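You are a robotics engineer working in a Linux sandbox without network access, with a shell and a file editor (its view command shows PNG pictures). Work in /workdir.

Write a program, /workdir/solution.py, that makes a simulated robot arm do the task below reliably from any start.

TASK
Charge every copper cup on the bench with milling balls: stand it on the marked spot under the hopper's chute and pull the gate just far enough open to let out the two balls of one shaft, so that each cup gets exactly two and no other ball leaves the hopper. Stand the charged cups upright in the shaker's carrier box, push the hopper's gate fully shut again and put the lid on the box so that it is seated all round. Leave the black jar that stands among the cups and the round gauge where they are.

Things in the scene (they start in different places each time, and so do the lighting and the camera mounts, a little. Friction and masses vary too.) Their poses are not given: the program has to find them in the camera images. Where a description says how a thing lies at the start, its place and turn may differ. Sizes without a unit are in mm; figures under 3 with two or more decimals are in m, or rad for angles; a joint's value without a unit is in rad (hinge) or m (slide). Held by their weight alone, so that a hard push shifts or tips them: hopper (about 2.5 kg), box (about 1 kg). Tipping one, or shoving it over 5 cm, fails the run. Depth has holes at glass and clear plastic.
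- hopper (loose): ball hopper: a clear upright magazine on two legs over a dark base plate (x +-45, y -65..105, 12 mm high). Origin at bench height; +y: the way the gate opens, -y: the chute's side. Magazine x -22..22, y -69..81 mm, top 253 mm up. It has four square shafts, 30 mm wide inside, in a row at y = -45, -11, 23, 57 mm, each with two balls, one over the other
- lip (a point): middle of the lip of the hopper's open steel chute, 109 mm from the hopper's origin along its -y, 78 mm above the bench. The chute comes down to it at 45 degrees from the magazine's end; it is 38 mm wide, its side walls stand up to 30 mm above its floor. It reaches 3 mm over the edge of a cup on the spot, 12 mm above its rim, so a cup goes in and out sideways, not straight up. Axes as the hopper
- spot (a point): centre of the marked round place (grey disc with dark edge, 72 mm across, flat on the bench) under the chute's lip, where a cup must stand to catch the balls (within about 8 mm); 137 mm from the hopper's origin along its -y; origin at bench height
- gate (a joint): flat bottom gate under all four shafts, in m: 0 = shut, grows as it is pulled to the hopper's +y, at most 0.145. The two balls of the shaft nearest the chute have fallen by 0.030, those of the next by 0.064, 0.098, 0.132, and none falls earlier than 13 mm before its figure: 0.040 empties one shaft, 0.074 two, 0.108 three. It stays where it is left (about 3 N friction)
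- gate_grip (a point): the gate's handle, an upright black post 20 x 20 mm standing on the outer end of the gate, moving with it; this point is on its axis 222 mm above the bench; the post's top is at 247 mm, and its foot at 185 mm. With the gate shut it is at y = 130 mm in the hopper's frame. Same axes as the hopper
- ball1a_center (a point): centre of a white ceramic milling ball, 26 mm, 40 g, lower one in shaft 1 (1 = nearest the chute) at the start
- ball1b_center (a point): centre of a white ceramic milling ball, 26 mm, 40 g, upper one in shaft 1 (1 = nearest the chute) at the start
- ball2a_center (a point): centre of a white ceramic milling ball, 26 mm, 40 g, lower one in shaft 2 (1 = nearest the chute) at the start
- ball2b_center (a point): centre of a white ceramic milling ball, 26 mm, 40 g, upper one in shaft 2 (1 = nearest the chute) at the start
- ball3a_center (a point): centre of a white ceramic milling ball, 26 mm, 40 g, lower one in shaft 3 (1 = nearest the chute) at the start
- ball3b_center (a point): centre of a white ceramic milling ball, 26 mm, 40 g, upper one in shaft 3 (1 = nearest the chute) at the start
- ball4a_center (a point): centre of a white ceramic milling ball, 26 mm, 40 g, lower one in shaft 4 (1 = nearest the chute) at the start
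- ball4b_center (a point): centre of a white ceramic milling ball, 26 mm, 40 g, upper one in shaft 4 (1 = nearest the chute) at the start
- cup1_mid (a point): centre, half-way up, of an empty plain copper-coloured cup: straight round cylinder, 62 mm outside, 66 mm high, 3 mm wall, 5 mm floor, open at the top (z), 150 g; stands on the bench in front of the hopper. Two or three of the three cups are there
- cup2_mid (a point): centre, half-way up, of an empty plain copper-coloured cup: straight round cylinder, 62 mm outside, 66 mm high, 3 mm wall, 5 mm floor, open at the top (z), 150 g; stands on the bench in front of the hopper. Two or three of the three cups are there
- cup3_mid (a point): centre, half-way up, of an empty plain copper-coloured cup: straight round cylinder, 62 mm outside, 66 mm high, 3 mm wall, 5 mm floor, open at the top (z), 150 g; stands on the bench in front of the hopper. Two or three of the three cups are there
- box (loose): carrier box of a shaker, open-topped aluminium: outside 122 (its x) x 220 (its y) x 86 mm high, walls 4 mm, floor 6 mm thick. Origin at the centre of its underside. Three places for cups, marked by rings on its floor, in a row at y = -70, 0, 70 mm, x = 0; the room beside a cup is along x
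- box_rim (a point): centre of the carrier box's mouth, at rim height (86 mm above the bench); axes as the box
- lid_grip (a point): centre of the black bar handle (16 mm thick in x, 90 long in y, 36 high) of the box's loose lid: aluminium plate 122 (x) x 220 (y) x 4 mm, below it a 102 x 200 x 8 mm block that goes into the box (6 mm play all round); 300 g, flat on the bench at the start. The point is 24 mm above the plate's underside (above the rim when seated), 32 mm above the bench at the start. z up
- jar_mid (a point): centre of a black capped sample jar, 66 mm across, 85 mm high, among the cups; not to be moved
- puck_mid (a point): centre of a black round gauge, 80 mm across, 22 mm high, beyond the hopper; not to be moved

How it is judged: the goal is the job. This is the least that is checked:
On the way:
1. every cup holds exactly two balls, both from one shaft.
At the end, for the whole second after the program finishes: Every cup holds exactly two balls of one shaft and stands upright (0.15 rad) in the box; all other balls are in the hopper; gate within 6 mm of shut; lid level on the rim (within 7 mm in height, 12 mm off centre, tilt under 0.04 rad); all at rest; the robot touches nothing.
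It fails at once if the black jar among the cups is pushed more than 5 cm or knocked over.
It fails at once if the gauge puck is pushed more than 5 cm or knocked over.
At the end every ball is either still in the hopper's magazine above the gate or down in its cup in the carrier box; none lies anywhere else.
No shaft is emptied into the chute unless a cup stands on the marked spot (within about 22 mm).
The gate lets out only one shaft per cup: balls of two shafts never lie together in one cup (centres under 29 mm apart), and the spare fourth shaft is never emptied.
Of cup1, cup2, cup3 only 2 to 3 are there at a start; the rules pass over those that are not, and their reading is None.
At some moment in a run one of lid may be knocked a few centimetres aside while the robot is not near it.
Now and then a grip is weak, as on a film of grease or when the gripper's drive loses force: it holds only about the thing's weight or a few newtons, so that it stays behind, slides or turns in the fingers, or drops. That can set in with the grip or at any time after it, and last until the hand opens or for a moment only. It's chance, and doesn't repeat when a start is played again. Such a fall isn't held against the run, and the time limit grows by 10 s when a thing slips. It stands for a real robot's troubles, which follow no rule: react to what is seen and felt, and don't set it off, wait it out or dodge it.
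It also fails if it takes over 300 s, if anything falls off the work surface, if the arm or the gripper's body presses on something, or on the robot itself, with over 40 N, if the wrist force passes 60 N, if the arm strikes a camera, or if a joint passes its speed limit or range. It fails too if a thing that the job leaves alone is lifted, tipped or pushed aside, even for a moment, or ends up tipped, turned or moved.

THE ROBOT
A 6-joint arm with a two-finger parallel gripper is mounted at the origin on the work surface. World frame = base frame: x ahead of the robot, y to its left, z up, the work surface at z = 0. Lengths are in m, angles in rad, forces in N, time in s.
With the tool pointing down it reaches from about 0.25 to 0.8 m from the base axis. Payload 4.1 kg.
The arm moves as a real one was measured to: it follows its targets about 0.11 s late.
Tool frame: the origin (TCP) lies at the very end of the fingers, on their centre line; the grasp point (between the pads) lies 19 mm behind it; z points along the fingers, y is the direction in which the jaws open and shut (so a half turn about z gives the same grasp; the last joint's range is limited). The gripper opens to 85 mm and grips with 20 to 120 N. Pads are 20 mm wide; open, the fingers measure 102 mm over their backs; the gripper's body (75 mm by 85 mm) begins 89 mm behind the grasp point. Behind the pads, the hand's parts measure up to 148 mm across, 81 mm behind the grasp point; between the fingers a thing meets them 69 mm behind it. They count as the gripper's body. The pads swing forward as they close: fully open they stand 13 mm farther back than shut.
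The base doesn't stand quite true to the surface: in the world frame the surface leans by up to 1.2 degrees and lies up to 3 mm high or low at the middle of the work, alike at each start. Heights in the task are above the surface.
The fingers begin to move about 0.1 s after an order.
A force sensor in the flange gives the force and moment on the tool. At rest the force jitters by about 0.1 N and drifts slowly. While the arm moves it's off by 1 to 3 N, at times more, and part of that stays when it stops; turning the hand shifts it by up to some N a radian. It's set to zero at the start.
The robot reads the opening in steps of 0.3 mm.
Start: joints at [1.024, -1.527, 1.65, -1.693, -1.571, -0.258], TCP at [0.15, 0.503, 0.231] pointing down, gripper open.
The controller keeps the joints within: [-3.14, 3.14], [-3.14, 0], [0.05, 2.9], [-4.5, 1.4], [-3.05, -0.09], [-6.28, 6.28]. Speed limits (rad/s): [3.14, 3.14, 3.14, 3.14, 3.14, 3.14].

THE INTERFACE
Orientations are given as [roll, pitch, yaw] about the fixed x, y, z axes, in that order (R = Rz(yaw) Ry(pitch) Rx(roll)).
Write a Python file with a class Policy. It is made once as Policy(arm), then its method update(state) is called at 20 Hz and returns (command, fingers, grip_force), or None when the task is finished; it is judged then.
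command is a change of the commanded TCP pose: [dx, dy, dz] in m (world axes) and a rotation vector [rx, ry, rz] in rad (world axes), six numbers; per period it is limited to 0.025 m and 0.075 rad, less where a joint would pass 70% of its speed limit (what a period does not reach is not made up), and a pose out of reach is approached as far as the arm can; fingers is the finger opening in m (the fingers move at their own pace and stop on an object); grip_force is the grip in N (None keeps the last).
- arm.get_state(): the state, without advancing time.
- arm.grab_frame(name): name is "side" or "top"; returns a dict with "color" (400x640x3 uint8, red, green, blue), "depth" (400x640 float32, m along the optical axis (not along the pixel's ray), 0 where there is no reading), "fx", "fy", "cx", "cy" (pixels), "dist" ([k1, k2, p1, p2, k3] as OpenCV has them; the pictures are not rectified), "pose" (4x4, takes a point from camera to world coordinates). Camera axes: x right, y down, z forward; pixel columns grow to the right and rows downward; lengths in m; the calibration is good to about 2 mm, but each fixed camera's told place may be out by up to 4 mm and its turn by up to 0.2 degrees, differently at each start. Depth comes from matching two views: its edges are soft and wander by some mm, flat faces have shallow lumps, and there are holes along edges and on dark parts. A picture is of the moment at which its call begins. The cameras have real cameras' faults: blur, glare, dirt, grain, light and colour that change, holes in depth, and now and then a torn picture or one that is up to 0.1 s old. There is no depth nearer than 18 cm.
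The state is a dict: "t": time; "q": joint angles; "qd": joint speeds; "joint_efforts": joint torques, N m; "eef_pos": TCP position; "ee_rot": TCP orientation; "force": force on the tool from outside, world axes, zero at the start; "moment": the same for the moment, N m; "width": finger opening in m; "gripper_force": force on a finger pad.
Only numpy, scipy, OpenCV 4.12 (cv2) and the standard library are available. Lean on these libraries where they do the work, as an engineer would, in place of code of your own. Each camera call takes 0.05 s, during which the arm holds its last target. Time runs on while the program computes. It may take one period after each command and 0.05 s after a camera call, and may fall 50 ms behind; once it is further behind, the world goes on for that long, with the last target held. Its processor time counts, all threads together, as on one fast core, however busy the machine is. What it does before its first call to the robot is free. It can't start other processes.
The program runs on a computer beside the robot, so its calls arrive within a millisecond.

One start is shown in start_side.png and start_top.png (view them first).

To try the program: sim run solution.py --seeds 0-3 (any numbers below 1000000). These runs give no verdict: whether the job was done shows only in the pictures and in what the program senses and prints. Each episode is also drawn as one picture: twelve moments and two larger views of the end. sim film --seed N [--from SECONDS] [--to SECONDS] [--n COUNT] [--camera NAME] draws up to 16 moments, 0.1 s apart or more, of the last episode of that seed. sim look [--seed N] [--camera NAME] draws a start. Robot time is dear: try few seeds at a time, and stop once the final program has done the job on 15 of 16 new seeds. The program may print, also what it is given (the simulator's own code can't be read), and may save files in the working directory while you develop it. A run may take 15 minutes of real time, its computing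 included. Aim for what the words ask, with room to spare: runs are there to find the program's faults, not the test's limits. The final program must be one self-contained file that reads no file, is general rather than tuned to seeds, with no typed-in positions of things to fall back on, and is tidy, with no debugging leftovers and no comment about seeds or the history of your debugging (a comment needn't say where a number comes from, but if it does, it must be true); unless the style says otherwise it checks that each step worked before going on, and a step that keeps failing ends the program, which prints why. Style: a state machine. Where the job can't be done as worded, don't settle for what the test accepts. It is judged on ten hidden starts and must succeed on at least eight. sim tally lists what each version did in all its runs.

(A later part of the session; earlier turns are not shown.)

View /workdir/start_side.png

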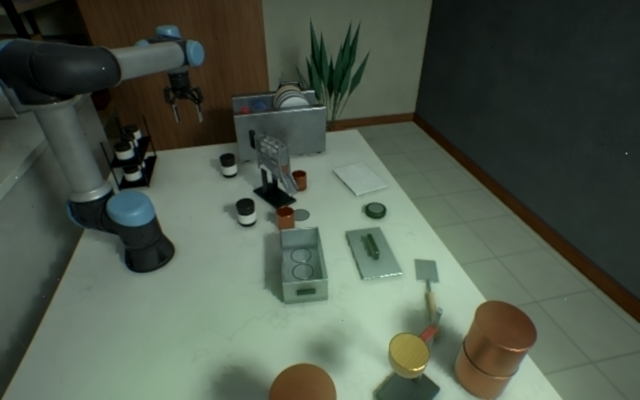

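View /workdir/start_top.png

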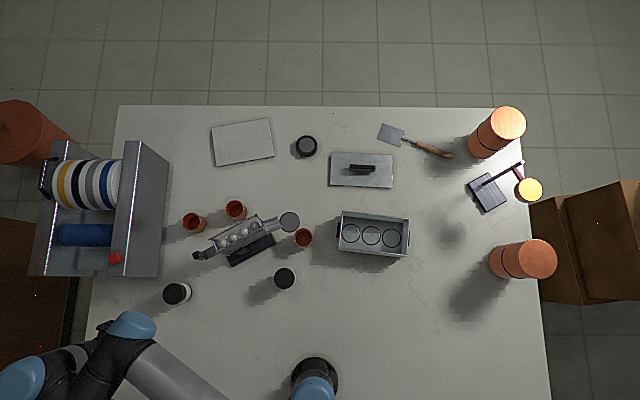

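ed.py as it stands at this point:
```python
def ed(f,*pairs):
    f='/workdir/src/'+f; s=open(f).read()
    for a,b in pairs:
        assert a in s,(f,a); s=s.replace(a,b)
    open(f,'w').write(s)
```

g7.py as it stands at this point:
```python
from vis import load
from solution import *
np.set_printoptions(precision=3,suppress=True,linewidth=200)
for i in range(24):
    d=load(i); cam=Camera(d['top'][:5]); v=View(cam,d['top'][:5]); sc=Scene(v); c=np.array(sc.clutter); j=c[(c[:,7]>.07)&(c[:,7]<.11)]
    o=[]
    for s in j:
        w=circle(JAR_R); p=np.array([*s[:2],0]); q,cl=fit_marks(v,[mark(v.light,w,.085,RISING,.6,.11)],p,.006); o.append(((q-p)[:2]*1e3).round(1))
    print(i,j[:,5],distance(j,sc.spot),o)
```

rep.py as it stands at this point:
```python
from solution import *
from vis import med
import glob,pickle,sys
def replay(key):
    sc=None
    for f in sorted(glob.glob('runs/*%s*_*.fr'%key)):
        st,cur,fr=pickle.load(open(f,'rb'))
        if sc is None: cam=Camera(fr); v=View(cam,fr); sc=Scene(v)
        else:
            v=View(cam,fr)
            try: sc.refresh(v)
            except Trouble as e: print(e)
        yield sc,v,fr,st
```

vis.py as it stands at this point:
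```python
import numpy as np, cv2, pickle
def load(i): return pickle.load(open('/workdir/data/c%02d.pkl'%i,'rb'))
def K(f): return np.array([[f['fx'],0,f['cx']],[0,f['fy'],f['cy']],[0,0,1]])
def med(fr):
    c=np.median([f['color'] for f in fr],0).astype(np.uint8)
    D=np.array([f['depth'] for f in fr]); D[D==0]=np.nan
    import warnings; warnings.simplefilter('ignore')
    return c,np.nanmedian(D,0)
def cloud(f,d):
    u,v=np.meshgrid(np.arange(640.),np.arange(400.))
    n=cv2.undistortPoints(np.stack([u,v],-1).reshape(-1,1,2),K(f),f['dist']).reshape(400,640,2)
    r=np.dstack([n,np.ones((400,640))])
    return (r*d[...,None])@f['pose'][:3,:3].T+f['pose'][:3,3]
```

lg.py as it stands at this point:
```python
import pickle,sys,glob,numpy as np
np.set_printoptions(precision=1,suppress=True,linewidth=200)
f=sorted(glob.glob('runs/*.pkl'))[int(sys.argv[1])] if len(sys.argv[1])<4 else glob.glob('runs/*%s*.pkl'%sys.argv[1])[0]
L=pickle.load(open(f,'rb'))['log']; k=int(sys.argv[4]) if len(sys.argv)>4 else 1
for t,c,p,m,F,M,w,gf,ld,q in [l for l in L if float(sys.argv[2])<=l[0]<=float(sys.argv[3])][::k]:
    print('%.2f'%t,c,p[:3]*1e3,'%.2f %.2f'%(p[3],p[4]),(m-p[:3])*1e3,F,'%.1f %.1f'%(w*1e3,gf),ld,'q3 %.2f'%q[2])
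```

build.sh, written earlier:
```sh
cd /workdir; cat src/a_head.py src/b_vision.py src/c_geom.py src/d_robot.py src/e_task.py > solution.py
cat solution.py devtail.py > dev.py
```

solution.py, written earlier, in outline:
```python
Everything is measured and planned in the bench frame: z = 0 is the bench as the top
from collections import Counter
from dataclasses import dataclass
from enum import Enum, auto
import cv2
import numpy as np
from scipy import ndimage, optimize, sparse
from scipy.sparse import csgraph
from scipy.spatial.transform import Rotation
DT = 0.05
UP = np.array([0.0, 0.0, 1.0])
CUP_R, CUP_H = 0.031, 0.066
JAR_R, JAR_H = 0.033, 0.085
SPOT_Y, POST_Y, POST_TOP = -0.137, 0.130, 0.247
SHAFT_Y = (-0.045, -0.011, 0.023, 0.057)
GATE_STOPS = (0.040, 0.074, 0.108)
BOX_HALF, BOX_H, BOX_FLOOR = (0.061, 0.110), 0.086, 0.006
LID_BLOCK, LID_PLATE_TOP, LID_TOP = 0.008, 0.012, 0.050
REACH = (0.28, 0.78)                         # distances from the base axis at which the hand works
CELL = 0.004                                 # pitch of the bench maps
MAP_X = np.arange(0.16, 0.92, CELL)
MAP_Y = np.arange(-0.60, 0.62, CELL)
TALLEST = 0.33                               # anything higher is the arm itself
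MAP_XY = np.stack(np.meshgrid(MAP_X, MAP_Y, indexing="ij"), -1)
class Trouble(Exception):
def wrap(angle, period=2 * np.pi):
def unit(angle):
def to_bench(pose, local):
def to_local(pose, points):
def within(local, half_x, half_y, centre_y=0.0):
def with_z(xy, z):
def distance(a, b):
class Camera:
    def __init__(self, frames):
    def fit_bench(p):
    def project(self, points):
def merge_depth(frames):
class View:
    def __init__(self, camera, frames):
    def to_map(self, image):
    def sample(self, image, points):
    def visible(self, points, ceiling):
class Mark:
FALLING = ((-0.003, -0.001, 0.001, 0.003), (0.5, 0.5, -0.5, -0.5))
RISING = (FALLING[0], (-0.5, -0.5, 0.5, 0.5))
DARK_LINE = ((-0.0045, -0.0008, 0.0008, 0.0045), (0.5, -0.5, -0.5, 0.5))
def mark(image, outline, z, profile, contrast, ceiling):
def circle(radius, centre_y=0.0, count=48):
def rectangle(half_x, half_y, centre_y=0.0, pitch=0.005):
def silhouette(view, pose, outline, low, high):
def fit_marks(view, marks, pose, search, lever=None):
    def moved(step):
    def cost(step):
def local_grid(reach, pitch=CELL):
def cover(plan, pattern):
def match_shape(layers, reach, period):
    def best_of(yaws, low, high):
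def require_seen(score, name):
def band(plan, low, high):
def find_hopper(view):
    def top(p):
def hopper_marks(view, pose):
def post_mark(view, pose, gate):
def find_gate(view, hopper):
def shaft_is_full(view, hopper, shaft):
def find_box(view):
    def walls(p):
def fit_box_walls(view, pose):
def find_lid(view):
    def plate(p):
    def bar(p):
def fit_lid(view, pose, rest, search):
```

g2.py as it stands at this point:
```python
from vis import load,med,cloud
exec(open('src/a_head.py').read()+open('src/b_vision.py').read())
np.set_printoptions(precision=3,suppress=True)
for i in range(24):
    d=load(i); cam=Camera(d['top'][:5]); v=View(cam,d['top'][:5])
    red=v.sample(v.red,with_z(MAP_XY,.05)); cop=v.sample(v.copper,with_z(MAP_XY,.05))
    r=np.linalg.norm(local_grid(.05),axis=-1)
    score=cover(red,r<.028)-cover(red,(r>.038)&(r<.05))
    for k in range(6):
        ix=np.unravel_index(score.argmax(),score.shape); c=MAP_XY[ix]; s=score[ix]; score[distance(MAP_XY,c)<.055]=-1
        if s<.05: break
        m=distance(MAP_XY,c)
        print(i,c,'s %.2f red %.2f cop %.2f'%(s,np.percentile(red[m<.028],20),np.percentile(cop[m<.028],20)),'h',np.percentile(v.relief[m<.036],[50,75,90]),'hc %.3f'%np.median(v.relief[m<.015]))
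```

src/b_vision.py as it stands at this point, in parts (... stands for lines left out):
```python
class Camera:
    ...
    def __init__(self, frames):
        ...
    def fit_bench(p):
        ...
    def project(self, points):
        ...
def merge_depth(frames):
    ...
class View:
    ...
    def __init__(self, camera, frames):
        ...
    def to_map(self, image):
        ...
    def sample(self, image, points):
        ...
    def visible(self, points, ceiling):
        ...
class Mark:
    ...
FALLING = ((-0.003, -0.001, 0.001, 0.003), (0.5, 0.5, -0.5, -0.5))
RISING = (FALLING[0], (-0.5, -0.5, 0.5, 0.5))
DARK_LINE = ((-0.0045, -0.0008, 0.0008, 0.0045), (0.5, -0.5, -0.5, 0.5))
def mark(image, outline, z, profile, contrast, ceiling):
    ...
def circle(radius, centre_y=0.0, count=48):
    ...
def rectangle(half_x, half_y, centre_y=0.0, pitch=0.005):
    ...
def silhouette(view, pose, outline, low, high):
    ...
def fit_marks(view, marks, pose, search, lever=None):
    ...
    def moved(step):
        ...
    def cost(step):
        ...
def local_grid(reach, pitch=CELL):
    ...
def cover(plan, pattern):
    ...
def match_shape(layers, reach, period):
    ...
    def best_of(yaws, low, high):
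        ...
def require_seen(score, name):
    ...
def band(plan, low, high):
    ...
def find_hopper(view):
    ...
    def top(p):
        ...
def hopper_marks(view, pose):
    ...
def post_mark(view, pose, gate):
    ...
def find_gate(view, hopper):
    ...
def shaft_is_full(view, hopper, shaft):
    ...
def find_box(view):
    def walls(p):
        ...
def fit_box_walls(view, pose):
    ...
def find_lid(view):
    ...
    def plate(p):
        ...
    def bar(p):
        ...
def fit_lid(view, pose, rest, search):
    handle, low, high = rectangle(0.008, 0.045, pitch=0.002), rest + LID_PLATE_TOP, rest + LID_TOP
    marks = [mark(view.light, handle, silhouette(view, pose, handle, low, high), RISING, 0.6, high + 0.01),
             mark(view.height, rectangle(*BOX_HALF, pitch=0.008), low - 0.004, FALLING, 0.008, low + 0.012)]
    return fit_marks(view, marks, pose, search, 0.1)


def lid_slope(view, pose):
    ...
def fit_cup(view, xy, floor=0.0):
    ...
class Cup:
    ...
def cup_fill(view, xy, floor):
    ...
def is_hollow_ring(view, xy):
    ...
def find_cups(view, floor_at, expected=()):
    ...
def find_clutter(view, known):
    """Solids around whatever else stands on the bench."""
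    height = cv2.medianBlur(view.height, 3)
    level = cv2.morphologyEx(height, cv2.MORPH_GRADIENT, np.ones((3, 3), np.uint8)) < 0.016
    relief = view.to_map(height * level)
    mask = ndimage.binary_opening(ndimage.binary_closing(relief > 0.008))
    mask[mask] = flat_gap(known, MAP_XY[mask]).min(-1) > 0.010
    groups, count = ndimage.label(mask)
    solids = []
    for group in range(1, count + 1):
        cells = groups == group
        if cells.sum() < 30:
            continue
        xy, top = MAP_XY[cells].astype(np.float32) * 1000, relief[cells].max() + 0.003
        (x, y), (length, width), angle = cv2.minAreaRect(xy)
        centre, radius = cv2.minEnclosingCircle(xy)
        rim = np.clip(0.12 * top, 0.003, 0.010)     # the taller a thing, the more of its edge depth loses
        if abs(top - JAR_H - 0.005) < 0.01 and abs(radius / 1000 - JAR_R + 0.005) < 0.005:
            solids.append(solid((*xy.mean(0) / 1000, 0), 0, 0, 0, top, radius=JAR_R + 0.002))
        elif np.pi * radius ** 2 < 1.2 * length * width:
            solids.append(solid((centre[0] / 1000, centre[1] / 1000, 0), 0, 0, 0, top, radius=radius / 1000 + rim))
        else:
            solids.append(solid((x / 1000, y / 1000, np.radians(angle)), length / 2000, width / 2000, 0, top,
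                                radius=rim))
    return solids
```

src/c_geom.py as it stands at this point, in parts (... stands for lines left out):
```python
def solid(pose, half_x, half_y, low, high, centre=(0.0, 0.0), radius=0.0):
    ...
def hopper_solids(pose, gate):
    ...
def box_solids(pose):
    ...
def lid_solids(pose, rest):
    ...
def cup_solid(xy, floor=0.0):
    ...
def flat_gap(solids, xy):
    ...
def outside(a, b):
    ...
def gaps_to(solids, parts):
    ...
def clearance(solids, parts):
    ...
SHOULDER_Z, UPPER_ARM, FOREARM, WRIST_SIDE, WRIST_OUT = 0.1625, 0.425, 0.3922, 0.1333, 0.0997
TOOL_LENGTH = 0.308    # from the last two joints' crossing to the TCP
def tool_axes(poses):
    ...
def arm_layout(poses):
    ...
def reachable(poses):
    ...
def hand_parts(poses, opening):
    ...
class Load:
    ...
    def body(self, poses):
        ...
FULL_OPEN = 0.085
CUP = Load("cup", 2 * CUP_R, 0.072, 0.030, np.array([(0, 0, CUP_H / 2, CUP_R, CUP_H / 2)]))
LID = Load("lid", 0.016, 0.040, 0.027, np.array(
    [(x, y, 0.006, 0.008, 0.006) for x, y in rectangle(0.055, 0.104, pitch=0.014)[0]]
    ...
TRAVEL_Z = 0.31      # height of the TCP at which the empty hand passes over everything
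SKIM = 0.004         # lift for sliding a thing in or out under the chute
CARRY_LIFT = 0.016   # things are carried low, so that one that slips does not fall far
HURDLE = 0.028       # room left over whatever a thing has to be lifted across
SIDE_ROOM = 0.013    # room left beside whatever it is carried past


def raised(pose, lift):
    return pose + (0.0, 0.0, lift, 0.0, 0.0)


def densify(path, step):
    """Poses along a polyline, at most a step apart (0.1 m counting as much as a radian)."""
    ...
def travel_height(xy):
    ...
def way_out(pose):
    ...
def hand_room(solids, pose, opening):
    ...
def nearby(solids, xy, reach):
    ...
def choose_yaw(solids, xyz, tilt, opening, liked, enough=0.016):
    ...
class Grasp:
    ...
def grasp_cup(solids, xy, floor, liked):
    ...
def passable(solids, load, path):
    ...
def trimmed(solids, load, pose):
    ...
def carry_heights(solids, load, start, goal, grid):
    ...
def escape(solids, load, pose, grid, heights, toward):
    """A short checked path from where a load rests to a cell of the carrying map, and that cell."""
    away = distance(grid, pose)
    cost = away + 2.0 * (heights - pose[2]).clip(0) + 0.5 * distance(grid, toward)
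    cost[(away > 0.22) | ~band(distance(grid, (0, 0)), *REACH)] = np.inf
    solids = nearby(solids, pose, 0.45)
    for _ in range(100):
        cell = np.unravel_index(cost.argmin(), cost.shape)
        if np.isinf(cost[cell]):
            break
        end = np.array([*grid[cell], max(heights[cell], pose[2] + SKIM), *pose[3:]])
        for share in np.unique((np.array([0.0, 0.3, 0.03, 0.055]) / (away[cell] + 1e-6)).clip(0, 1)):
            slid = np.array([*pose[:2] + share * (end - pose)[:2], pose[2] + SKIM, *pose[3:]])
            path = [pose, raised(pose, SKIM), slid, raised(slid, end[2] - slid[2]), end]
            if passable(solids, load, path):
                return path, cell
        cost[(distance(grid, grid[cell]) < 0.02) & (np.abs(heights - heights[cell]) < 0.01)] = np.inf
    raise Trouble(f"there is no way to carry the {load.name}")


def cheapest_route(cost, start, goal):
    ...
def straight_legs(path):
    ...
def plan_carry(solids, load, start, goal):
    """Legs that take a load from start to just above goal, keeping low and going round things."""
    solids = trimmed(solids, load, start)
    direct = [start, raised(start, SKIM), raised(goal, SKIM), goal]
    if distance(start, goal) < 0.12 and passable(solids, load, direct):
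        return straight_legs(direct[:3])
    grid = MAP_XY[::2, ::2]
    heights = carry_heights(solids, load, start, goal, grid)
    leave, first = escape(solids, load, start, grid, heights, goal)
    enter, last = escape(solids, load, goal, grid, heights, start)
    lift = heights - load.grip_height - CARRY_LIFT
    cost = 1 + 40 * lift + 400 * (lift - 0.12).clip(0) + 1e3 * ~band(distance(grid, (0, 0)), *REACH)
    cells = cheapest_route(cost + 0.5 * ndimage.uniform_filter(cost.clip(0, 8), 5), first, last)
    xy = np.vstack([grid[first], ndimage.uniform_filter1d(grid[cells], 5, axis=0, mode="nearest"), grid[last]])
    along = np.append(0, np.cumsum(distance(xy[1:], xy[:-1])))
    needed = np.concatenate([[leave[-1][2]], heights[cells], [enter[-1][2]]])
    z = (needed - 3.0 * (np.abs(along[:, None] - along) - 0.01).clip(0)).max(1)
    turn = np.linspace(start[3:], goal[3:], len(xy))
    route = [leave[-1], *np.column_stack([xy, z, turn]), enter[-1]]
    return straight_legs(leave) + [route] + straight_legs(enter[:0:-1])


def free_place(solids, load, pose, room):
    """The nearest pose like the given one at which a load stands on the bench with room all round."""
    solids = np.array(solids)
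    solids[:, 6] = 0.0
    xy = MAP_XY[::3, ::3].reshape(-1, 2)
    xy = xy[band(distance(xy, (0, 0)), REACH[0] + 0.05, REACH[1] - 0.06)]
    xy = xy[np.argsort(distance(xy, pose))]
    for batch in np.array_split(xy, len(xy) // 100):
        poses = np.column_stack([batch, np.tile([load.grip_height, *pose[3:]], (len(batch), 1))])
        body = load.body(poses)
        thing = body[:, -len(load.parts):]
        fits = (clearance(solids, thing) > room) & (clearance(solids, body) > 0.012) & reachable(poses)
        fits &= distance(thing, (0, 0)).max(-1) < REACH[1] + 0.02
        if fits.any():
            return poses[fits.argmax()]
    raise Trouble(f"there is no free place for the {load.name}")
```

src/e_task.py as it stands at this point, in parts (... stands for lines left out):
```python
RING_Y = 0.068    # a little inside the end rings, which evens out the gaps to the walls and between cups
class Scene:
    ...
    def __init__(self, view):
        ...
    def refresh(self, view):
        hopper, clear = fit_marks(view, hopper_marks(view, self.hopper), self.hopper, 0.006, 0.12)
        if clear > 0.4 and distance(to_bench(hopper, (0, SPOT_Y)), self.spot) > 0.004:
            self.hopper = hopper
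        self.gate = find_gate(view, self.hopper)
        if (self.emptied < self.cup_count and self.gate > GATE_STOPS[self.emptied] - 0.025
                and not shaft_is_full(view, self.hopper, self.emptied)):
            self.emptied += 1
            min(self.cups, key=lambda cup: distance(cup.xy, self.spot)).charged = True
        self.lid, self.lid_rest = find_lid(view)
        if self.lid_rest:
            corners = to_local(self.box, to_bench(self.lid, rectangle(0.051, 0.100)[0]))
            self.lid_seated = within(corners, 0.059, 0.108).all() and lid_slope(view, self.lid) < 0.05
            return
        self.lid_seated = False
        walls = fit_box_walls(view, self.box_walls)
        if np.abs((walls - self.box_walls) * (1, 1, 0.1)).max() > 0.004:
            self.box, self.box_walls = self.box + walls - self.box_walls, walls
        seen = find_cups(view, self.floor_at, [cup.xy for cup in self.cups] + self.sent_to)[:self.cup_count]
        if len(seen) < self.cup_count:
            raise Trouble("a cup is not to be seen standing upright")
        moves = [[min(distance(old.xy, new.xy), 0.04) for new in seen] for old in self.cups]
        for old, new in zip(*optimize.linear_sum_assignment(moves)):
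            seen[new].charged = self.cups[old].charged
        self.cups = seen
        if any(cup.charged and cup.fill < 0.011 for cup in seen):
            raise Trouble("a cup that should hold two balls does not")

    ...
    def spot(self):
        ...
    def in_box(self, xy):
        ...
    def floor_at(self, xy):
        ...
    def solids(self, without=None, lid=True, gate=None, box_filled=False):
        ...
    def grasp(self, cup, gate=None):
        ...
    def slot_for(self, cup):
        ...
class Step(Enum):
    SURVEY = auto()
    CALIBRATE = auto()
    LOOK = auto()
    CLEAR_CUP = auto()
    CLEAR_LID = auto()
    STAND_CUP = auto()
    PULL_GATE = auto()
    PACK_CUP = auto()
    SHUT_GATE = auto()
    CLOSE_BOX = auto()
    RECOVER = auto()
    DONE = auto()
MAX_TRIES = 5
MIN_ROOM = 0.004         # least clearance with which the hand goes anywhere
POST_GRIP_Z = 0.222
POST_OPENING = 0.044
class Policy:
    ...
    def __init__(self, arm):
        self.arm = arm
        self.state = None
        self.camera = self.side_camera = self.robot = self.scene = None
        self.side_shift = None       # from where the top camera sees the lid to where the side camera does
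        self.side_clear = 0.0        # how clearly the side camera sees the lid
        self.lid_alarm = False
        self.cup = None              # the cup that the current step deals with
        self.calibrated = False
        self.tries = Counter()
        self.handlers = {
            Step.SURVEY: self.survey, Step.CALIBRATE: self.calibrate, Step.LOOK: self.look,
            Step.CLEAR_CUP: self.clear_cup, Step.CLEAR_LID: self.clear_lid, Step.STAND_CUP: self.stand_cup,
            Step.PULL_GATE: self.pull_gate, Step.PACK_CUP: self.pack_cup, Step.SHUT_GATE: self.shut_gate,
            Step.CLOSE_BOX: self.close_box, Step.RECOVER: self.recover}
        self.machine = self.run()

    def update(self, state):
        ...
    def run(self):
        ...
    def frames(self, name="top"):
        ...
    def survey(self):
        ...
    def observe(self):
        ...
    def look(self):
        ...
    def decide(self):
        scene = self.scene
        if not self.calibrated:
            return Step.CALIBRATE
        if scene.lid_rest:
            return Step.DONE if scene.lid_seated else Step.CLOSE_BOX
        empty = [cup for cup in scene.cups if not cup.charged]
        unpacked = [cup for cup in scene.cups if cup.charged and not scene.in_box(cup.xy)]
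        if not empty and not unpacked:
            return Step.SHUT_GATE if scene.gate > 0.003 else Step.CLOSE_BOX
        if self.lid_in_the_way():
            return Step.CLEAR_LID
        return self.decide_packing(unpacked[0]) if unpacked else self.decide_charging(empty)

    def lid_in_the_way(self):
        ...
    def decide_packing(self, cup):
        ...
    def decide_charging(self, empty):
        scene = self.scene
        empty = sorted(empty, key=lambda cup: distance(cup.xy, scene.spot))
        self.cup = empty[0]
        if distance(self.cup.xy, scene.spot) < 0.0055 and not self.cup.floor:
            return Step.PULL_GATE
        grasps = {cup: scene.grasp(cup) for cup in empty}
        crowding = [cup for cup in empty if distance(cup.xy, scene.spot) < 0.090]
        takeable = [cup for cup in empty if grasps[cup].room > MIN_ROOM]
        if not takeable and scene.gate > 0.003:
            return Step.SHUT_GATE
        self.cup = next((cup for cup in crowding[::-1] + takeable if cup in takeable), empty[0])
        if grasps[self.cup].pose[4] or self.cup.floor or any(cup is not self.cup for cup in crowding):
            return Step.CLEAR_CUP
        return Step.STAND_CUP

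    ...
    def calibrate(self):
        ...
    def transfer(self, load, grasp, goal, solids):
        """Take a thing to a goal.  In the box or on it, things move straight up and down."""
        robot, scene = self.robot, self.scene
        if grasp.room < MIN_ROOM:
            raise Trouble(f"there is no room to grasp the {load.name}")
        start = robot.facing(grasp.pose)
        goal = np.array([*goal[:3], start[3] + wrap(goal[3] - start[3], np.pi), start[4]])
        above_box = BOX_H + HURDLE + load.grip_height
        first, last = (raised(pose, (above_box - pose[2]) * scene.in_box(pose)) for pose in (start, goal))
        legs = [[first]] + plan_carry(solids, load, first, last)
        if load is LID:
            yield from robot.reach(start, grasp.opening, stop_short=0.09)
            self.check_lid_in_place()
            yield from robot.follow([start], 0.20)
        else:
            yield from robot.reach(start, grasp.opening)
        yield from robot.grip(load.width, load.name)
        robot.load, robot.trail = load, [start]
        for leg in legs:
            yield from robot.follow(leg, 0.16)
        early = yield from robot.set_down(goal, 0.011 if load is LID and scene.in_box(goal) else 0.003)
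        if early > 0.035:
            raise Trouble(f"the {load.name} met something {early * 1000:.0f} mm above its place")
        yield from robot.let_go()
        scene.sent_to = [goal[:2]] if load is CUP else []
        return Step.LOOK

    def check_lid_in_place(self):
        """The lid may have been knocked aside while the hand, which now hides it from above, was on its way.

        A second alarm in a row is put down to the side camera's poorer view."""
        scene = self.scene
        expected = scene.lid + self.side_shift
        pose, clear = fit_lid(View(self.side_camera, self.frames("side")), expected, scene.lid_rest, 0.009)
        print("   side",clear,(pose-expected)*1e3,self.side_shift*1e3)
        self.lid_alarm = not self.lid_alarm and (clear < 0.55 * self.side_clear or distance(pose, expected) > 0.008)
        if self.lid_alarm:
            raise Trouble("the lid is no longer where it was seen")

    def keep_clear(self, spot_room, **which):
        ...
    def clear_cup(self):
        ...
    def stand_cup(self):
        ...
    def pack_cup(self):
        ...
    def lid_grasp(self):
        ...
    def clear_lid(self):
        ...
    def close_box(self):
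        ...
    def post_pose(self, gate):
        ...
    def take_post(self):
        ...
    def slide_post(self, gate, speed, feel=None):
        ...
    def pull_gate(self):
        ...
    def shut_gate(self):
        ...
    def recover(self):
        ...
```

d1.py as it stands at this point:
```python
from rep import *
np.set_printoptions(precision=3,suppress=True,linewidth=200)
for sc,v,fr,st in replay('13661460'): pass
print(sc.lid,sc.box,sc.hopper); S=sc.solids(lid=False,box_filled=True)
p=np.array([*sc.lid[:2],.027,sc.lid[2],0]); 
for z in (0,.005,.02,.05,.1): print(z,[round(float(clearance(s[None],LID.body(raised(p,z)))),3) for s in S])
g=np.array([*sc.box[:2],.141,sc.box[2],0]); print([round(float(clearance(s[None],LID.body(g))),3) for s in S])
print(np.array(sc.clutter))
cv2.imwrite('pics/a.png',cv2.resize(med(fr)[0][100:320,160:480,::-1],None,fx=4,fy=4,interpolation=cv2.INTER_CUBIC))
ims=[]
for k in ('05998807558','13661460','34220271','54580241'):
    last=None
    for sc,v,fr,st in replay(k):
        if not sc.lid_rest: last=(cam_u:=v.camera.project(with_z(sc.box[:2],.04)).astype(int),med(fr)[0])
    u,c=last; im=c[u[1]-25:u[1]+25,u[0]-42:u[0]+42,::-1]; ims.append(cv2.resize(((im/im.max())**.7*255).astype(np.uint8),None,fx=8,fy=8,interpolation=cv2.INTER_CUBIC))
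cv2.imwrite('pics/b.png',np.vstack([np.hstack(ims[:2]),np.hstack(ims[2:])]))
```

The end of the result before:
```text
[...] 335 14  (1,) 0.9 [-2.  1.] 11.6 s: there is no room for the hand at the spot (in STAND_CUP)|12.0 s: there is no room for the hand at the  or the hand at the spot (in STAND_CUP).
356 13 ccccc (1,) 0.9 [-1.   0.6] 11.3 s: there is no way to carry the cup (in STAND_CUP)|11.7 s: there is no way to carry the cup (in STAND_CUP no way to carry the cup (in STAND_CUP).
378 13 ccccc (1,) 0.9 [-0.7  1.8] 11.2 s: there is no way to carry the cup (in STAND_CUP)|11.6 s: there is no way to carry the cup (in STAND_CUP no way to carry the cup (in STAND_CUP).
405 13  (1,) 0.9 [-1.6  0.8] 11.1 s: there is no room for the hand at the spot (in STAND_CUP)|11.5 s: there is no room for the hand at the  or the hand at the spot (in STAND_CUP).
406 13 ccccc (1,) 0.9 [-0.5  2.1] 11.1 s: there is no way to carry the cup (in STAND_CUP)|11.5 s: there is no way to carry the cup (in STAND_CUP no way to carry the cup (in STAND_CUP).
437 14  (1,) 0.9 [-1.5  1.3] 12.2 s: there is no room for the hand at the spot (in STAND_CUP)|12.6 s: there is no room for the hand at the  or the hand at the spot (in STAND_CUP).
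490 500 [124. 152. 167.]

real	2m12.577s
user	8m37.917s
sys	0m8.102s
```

```bash
cd /workdir; python3 - <<'E'
from ed import ed
ed('b_vision.py',
("            solids.append(solid((*xy.mean(0) / 1000, 0), 0, 0, 0, top, radius=JAR_R + 0.002))\n",
 "            cap = np.append(MAP_XY[cells & (relief > top - 0.016)].mean(0), 0.0)\n            solids.append(solid(cap, 0, 0, 0, top, radius=JAR_R + 0.002))\n"),
('''    marks = [mark(view.light, handle, silhouette(view, pose, handle, low, high), RISING, 0.6, high + 0.01),
             mark(view.height, rectangle(*BOX_HALF, pitch=0.008), low - 0.004, FALLING, 0.008, low + 0.012)]
''','''    marks = [mark(view.light, handle, silhouette(view, pose, handle, low, high), RISING, 0.6, high + 0.01)]
    if not rest:    # on the box, depth does not tell the plate's edge from the walls
        marks.append(mark(view.height, rectangle(*BOX_HALF, pitch=0.008), low - 0.004, FALLING, 0.008, low + 0.012))
'''))
ed('c_geom.py',
("def raised(",'''def workable(xy, margin=0.0):
    """Whether a place is within the hand's reach and in the camera's sight."""
    return band(distance(xy, (0, 0)), REACH[0] + margin, REACH[1] - margin) & (xy[..., 0] > 0.25 + margin)


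def raised('''),
("~band(distance(grid, (0, 0)), *REACH)","~workable(grid)"),
("xy[band(distance(xy, (0, 0)), REACH[0] + 0.05, REACH[1] - 0.06)]","xy[workable(xy, 0.05)]"))
ed('e_task.py',
('''        self.cup = next((cup for cup in crowding[::-1] + takeable if''','''        under_gate = [cup for cup in takeable if scene.grasp(cup, GATE_STOPS[scene.cup_count - 2]).pose[4]]
        self.cup = next((cup for cup in crowding[::-1] + under_gate + takeable if'''),
("return Step.DONE if scene.lid_seated else","return Step.DONE if scene.lid_seated and self.lid_went_down else"),
("        self.calibrated = False\n","        self.calibrated = False\n        self.lid_went_down = False   # whether the lid was felt to sink all the way into the box\n"),
('''        scene.sent_to = [goal[:2]] if load is CUP else []
        return Step.LOOK''','''        scene.sent_to = [goal[:2]] if load is CUP else []
        self.lid_went_down = load is LID and early < 0.6 * LID_BLOCK
        return Step.LOOK'''),
('''        print("   side",clear,(pose-expected)*1e3,self.side_shift*1e3)
''',''))
E
bash build.sh; python3 g7.py | cut -c1-200 | head -24; cat > d3.py <<'E'
from rep import *
np.set_printoptions(precision=3,suppress=True,linewidth=200)
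for k in ('10474618522','10491998698','05998807558','34220271','54580241'):
    for sc,v,fr,st in replay(k): pass
    print(to_local(sc.box,sc.lid[:2])*1e3,wrap(sc.lid[2]-sc.box[2],np.pi),sc.lid_rest,lid_slope(v,sc.lid),sc.lid_seated)
E
python3 d3.py
```

```text
0 [0.035 0.035] [0.619 0.224] [array([-1. ,  8.3]), array([-1.4, -1.5])]
1 [0.035 0.035] [0.453 0.259] [array([-1.4,  6.6]), array([0.2, 0.3])]
2 [0.035 0.035] [0.614 0.269] [array([-0.6,  4.8]), array([-0.2,  2.2])]
3 [0.035 0.035] [0.645 0.381] [array([0.1, 4.7]), array([-0.1,  2. ])]
4 [0.035 0.035] [0.472 0.279] [array([-2.1,  6.1]), array([-0.4,  0.3])]
5 [0.035 0.035] [0.511 0.245] [array([-2.2,  4.8]), array([-0. ,  2.1])]
6 [0.035 0.035] [0.575 0.148] [array([-2. ,  3.6]), array([1.4, 1.7])]
7 [0.035 0.035] [0.514 0.357] [array([3.4, 5.8]), array([-1.9,  0.3])]
8 [0.035 0.035] [0.506 0.237] [array([-0.2,  5.1]), array([1.2, 0.3])]
9 [0.035 0.035] [0.624 0.265] [array([-0. ,  5.2]), array([-0.2,  0.5])]
10 [0.035 0.035] [0.606 0.284] [array([-0.3,  8.1]), array([-0.3, -0.7])]
11 [0.035 0.035] [0.552 0.165] [array([1. , 5.7]), array([-1.4, -2.3])]
12 [0.035 0.035] [0.405 0.295] [array([0.2, 5.5]), array([1. , 4.9])]
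13 [0.035 0.035] [0.593 0.42 ] [array([-3.2,  5.5]), array([-1.6, -1.6])]
14 [0.035 0.035] [0.594 0.36 ] [array([-0.5,  3.3]), array([0.8, 2.5])]
15 [0.035 0.035] [0.398 0.117] [array([-0.9,  5. ]), array([ 1.7, -2.1])]
16 [0.035 0.035] [0.549 0.314] [array([-0.5, -2.8]), array([ 2. , -1.9])]
17 [0.035 0.035] [0.534 0.24 ] [array([-0.3,  5.5]), array([ 2.6, -1.9])]
18 [0.035 0.035] [0.512 0.252] [array([-1.3,  5.5]), array([ 0.5, -2. ])]
19 [0.035 0.035] [0.434 0.162] [array([1.7, 3.8]), array([1.1, 1.4])]
20 [0.035 0.035] [0.469 0.258] [array([0.2, 6.5]), array([ 0.6, -0.8])]
21 [0.035 0.035] [0.503 0.338] [array([-1.8,  4.8]), array([-0.6,  0.8])]
22 [0.035 0.035] [0.61  0.396] [array([1.2, 6.5]), array([-1.4,  0.5])]
23 [0.035 0.035] [0.53  0.173] [array([2.7, 4.4]), array([-0.6,  0.6])]
the lid is not to be seen
the lid is not to be seen
[1.422 0.954] 0.04760593680016534 0.077361725 0.011157409685177712 True
the lid is not to be seen
the lid is not to be seen
the lid is not to be seen
the lid is not to be seen
the lid is not to be seen
the lid is not to be seen
[-0.291  2.107] -0.008250397309480517 0.07852908 0.010152536715369948 True
[-0.392  1.229] -0.020019826357698944 0.078604065 0.004441300264025551 True
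[-3.28   0.506] -0.0021007337581286922 0.07733741 0.009797734669334913 True
[0.344 3.924] -0.0009234428176723153 0.0775462 0.006253186643854555 True
```

```bash
cd /workdir; cat > g8.py <<'E'
from vis import load,med
from solution import *
np.set_printoptions(precision=1,suppress=True,linewidth=200)
R=[];ims=[]
for i in range(24):
    d=load(i); cam=Camera(d['top'][:5]); v=View(cam,d['top'][:5]); p,_=find_lid(v)
    h=rectangle(0.008, 0.045, pitch=0.002)
    a=fit_marks(v,[mark(v.light,h,silhouette(v,p,h,.012,.05),RISING,.6,.06)],p,.003,.1)[0]
    b=fit_marks(v,[mark(v.height,rectangle(*BOX_HALF,pitch=.008),.008,FALLING,.008,.024)],p,.003,.1)[0]
    R.append(np.r_[to_local(p,a[:2]),to_local(p,b[:2])]*1e3)
    c=med(d['top'])[0]; x,y=np.meshgrid(np.arange(-.03,.03,.001),np.r_[np.arange(-.125,-.095,.0004),np.arange(.095,.125,.0004)])
    uv=cam.project(to_bench(p,with_z(np.stack([x,y],-1),.012))).astype(np.float32); im=cv2.remap(c[...,::-1],uv,None,cv2.INTER_CUBIC); im=cv2.resize(im,None,fx=2,fy=2)
    im[75,::3]=(0,0,255); im[225,::3]=(0,0,255); im[150]=0; im[:,0]=0; ims.append(im)
R=np.array(R); print(R.mean(0),R.std(0),abs(R).max(0))
cv2.imwrite('pics/a.png',np.vstack([np.hstack(ims[:12]),np.hstack(ims[12:])]))
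E
python3 g8.py
```

View /workdir/pics/a.png

```text
[-0.2  0.3  1.5 -1. ] [0.2 0.8 1.5 1.5] [0.5 2.1 5.8 4.1]
```

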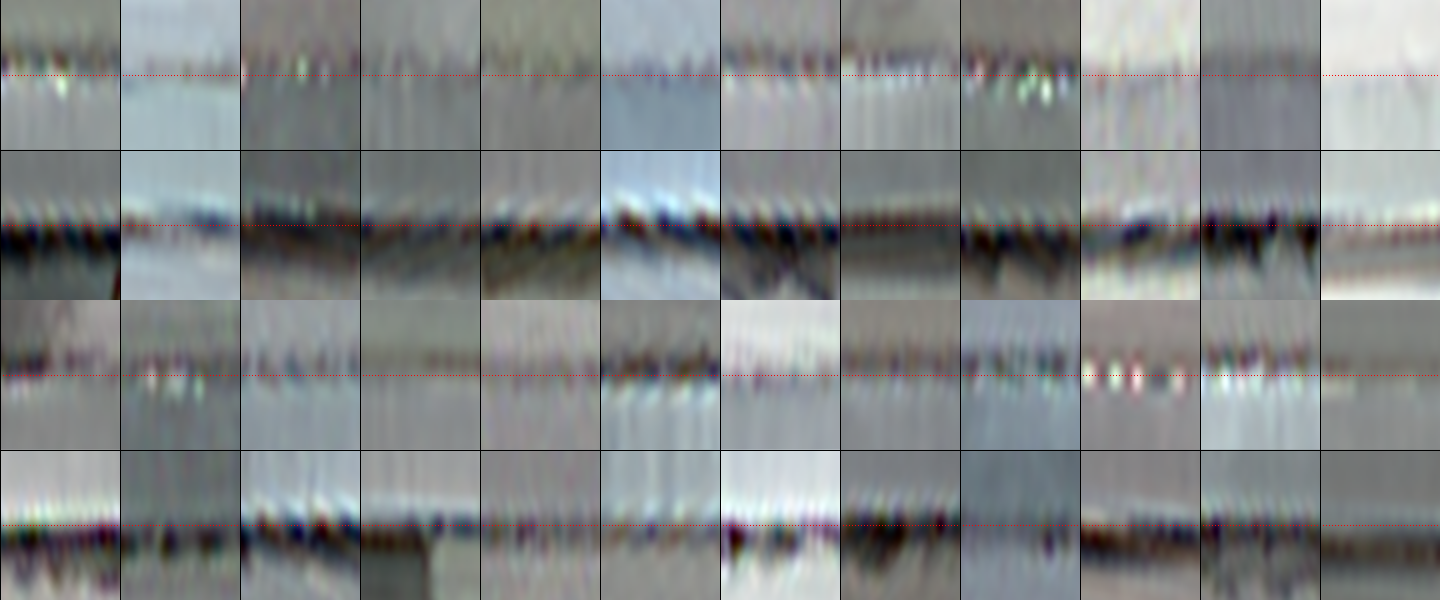

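```bash
cd /workdir; python3 - <<'E'
from ed import ed
ed('e_task.py',
('''            corners = to_local(self.box, to_bench(self.lid, rectangle(0.051, 0.100)[0]))
            self.lid_seated = within(corners, 0.059, 0.108).all() and lid_slope(view, self.lid) < 0.05
''','''            self.lid_seated = (within(to_local(self.box, self.lid[:2]), 0.007, 0.007)
                               and abs(wrap(self.lid[2] - self.box[2], np.pi)) < 0.09
                               and lid_slope(view, self.lid) < 0.05)
'''))
E
bash build.sh
cat dev.py - > exp3.py <<'E'
INJ={'tilt':1,'drop':1,'lid':1,'boxdrop':1}
_g=Scene.grasp
def g2(s,cup,gate=None):
    g=_g(s,cup,gate)
    if INJ['tilt'] and gate is None and s.emptied==0 and getattr(s,'cal',0) and not cup.charged:
        pose,room=choose_yaw(s.solids(without=cup),(*cup.xy,.03),.4,FULL_OPEN,0.); return Grasp(pose,FULL_OPEN,min(room,.011))
    return g
Scene.grasp=g2
_d=Policy.decide
def d2(s):
    s.scene.cal=s.calibrated; return _d(s)
Policy.decide=d2
_t=Policy.transfer
def t2(s,load,g,goal,sol):
    if g.pose[4]: INJ['tilt']=0; print('INJECT tilt',g.pose)
    if load is LID and s.scene.in_box(goal) and INJ['lid']:
        INJ['lid']=0; goal=goal.copy(); goal[:2]=to_bench(s.scene.box,(0.002,.012)); print('INJECT lid off')
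    return (yield from _t(s,load,g,goal,sol))
Policy.transfer=t2
_u=Policy.update
def u2(s,st):
    r=_u(s,st); rb=s.robot
    if r and rb and rb.load is CUP and s.cur=='PACK_CUP':
        if INJ['drop'] and rb.pose[2]>.135 and not s.scene.in_box(rb.pose): INJ['drop']=0; s.op=8; print('INJECT drop',st['t'],rb.measured())
        elif INJ['boxdrop'] and not INJ['drop'] and not getattr(s,'op',0) and s.scene.emptied==2 and s.scene.in_box(rb.pose) and rb.measured()[2]<.14 and rb.pose[2]<rb.measured()[2]-.002: INJ['boxdrop']=0; s.op=8; print('INJECT boxdrop',st['t'],rb.measured())
    if r and getattr(s,'op',0): s.op-=1; r=(r[0],.068,r[2])
    return r
Policy.update=u2
E
sim run exp3.py --seeds 7
```

```text
seed 7: ran (93.17 s, 7.52 s of it while the program computed)
  peaks (forces smoothed over 0.04 s; joint_speed as a share of its limit): {'wrist_N': 10.82, 'joint_speed': 0.59}
  printed:
    /workdir/runs/r1799226754791441347.pkl
      0.0 SURVEY     0.1s F0 gate 0.0 em 0 S[-220.3   53.5]f3 S[-233.2  322.6]f7 lid[175.9 114.4]0.164 r0.000
      0.1 CALIBRATE 14.3s F9 gate -0.1 em 0 S[-221.9   53.1]f4 S[-233.2  322.6]f7 lid[176.1 113.6]0.160 r0.000 off[1.1977 1.0894 0.    ]
    INJECT tilt [0.4608 0.0764 0.03   0.     0.4   ]
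     14.4 CLEAR_CUP  8.3s F9 early 2.5
     22.7 LOOK       3.1s F4 gate 0.0 em 0 S[-224.2   49.4]f5 S[-233.1  322.5]f8 lid[124.3 126.9]0.181 r0.000
     25.8 STAND_CUP 10.1s F8 early -0.0
     35.9 LOOK       3.3s F3 gate -0.2 em 0 S[-1.4  1.7]f6 S[-233.2  322.5]f7 lid[124.1 126.6]0.169 r0.000
     39.2 PULL_GATE  6.0s F7 early 
     45.2 LOOK       2.2s F4 gate 39.0 em 1 S[-233.2  322.6]f6 S[ -0.9 -12.2]f20* lid[124.1 126.8]0.168 r0.000
    INJECT drop 56.3167 [ 0.4982 -0.1829  0.1113]
     47.3 PACK_CUP  10.4s F5 early 
    57.7 s: the cup slipped from the fingers (in PACK_CUP)
     57.7 RECOVER    0.4s F1 early 
     58.1 LOOK       2.1s F3 gate 38.7 em 1 S[-376.5 -161.9]f55* S[-233.2  322.6]f6 lid[123.9 126.5]0.151 r0.000
     60.3 PACK_CUP   4.7s F18 early 
    65.0 s: the fingers closed to 72 mm on the cup (in PACK_CUP)
     65.0 RECOVER    0.4s F1 early 
     65.4 LOOK       2.5s F3 gate 38.7 em 1 S[-373.5 -163.3]f55* S[-233.3  322.6]f5 lid[124.  126.6]0.160 r0.000
     67.9 PACK_CUP   4.7s F19 early 
    72.5 s: the fingers closed to 72 mm on the cup (in PACK_CUP)
     72.5 RECOVER    0.4s F2 early 
     72.9 LOOK       2.5s F3 gate 39.0 em 1 S[-371.  -163.8]f55* S[-233.3  322.6]f6 lid[124.  126.3]0.154 r0.000
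     75.5 PACK_CUP   4.8s F21 early 
    80.2 s: the fingers closed to 72 mm on the cup (in PACK_CUP)
     80.2 RECOVER    0.4s F1 early 
     80.6 LOOK       2.5s F3 gate 38.9 em 1 S[-368.7 -165.4]f55* S[-233.3  322.6]f7 lid[124.  126.5]0.160 r0.000
     83.2 PACK_CUP   4.8s F21 early 
    88.0 s: the fingers closed to 72 mm on the cup (in PACK_CUP)
     88.0 RECOVER    0.4s F1 early 
     88.4 LOOK       2.5s F4 gate 38.7 em 1 S[-366.7 -166. ]f55* S[-233.3  322.6]f6 lid[124.  126.6]0.161 r0.000
    Stopped: PACK_CUP was needed more than 5 times; last trouble: the fingers closed to 72 mm on the cup (in PACK_CUP).
seed 7 drawn, picture: /workdir/pics/film_34_7.png
1 run
```

```bash
cd /workdir; sim film --seed 7 --from 55.6 --to 58.2 --n 12 --camera side; python3 lg.py -1 52 57.7 3; python3 - <<'E'
import glob,pickle,cv2,numpy as np
from vis import med
fs=sorted(glob.glob('runs/*54791441347_*.fr')); st,cur,f=pickle.load(open(fs[5],'rb')); c,D=med(f)
cv2.imwrite('pics/a.png',cv2.resize(c[130:330,170:470,::-1],None,fx=4,fy=4,interpolation=cv2.INTER_CUBIC))
E
ls -t pics | head -3
```

View /workdir/pics/a.png

```text
picture: /workdir/pics/part_0_7.png
52.02 PACK_CUP [686.8 121.7  30. ] 0.49 0.00 [-0.1 -0.   0.1] [-1.9  0.8  0.1] 85.1 0.0 None q3 1.45
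52.17 PACK_CUP [686.8 121.7  30. ] 0.49 0.00 [-0.  0. -0.] [-1.6  0.1 -0.1] 79.2 0.0 None q3 1.45
52.32 PACK_CUP [686.8 121.7  30. ] 0.49 0.00 [0.3 0.  0.5] [-1.6  0.4  3.8] 61.7 23.1 None q3 1.45
52.47 PACK_CUP [686.8 121.7  30. ] 0.49 0.00 [0.3 0.  0.5] [-1.9  0.4  4. ] 61.7 23.0 None q3 1.45
52.62 PACK_CUP [686.8 121.7  34. ] 0.49 0.00 [ 0.  -0.  -3.3] [-2.6  0.6 -2.6] 61.7 22.5 cup q3 1.45
52.77 PACK_CUP [686.8 121.7  34. ] 0.49 0.00 [-0.1 -0.  -0.8] [-1.4  1.2 -3.5] 61.7 22.5 cup q3 1.44
52.92 PACK_CUP [674.7 111.2  34. ] 0.49 0.00 [11.1  9.8 -0.3] [-0.5  2.1 -3.3] 61.7 22.5 cup q3 1.45
53.07 PACK_CUP [656.6  95.5  34. ] 0.49 0.00 [18.  15.8 -0.4] [-1.   2.3 -2.7] 61.7 22.5 cup q3 1.49
53.22 PACK_CUP [648.  88.  34.] 0.49 0.00 [ 9.5  8.3 -0.3] [-1.6  0.8 -3.1] 61.7 22.5 cup q3 1.56
53.37 PACK_CUP [648.  88.  34.] 0.49 0.00 [ 0.8  0.8 -0.2] [-1.1  1.  -2.4] 61.7 22.5 cup q3 1.59
53.52 PACK_CUP [648.   88.   40.7] 0.49 0.00 [-0.1  0.  -6.8] [-1.4  1.5 -2.7] 61.7 22.5 cup q3 1.59
53.67 PACK_CUP [648.  88.  46.] 0.49 0.00 [-0.3  0.  -5.8] [-2.3  0.7 -2.4] 61.7 22.5 cup q3 1.59
53.82 PACK_CUP [648.  88.  46.] 0.49 0.00 [-0.   0.  -0.5] [-1.4  1.4 -2.5] 61.7 22.5 cup q3 1.58
53.97 PACK_CUP [636.7  76.7  46. ] 0.46 0.00 [10.3 10.6 -0.3] [-0.6  2.1 -2.3] 61.7 22.5 cup q3 1.58
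54.12 PACK_CUP [619.7  59.7  46. ] 0.43 0.00 [16.8 17.  -0.3] [-0.8  1.4 -2.1] 61.7 22.5 cup q3 1.62
54.27 PACK_CUP [602.7  42.7  46. ] 0.41 0.00 [17.4 17.5 -0.2] [-0.7  1.5 -2.9] 61.7 22.5 cup q3 1.68
54.42 PACK_CUP [585.8  25.8  46. ] 0.38 0.00 [17.4 17.5 -0.2] [-0.3  2.2 -2.9] 61.7 22.5 cup q3 1.74
54.57 PACK_CUP [568.8   8.8  46. ] 0.36 0.00 [17.4 17.5 -0.2] [-1.2  1.  -2. ] 61.7 22.5 cup q3 1.79
54.72 PACK_CUP [551.8  -8.2  46. ] 0.34 0.00 [17.4 17.5 -0.2] [-1.1  0.5 -2.7] 61.4 24.9 cup q3 1.84
54.87 PACK_CUP [536.5 -26.5  46. ] 0.31 0.00 [15.9 18.7 -0.2] [-0.3  1.7 -1.9] 61.4 24.9 cup q3 1.89
55.02 PACK_CUP [528.5 -48.6  46.1] 0.28 0.00 [ 8.8 22.4 -0.3] [-1.5  0.4 -2.5] 61.4 24.9 cup q3 1.93
55.17 PACK_CUP [528.  -66.5  58.2] 0.25 0.00 [  1.2  18.8 -11.5] [-1.5  0.9 -3.5] 61.4 24.9 cup q3 1.95
55.32 PACK_CUP [528.  -82.9  70. ] 0.23 0.00 [ -0.1  17.4 -12.3] [-0.4  0.6 -2. ] 61.4 24.9 cup q3 1.93
55.47 PACK_CUP [ 528.  -106.9   70. ] 0.19 0.00 [ 0.2 24.  -1.3] [-1.   1.5 -1.3] 61.4 24.9 cup q3 1.91
55.62 PACK_CUP [ 525.7 -130.6   70. ] 0.16 0.00 [ 2.2 24.6 -0.2] [ 0.   2.  -3.1] 61.4 24.9 cup q3 1.90
55.77 PACK_CUP [ 516.5 -152.5   70. ] 0.13 0.00 [ 8.8 22.9 -0.2] [ 0.4  0.5 -2.7] 61.4 24.9 cup q3 1.89
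55.92 PACK_CUP [ 505.9 -170.1   75.8] 0.10 0.00 [10.5 18.5 -6. ] [-0.1  0.4 -2. ] 61.4 24.9 cup q3 1.90
56.07 PACK_CUP [ 500.7 -178.8   97.1] 0.09 0.00 [  5.6  10.1 -20.6] [-1.5  0.1 -3.6] 61.4 24.9 cup q3 1.90
56.22 PACK_CUP [ 496.8 -185.3  119.8] 0.08 0.00 [  4.1   7.  -23.6] [-0.8 -0.1 -2.8] 61.4 24.9 cup q3 1.88
56.37 PACK_CUP [ 491.8 -193.   140.5] 0.07 0.00 [  5.1   8.  -21.6] [-0.1  1.6 -2.4] 61.4 24.9 cup q3 1.85
56.52 PACK_CUP [ 477.9 -209.8  144. ] 0.05 0.00 [13.7 16.2 -5.4] [-0.   0.5  0.8] 67.8 0.0 cup q3 1.82
56.67 PACK_CUP [ 461.1 -227.   144. ] 0.02 0.00 [17.2 17.6 -0.3] [-0.   0.3 -0.1] 68.1 0.0 cup q3 1.83
56.82 PACK_CUP [ 446.5 -245.8  144. ] -0.00 0.00 [15.3 19.3 -0. ] [-0.4  0.4 -0.2] 68.1 0.0 cup q3 1.85
56.97 PACK_CUP [ 451.8 -238.8  144.1] -0.01 0.00 [-3.8 -5.9  0.2] [-1.9 -3.5  0.5] 48.6 0.0 cup q3 1.86
57.12 PACK_CUP [ 451.8 -238.8  144.1] -0.01 0.00 [-0.7 -1.2  0.1] [-0.5  1.4 -0.2] 48.1 0.0 cup q3 1.85
57.27 PACK_CUP [ 451.8 -238.8  144.1] -0.01 0.00 [-0.  -0.1  0. ] [-0.3  0.8 -0. ] 48.1 0.0 None q3 1.85
57.42 PACK_CUP [ 451.8 -238.8  144.1] -0.01 0.00 [-0.  0. -0.] [-0.4  0.9 -0.1] 61.4 0.0 None q3 1.85
57.57 PACK_CUP [ 451.8 -238.8  144.1] -0.01 0.00 [0. 0. 0.] [-0.4  0.9 -0.3] 72.0 0.0 None q3 1.85
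a.png
part_0_7.png
film_34_7.png
```

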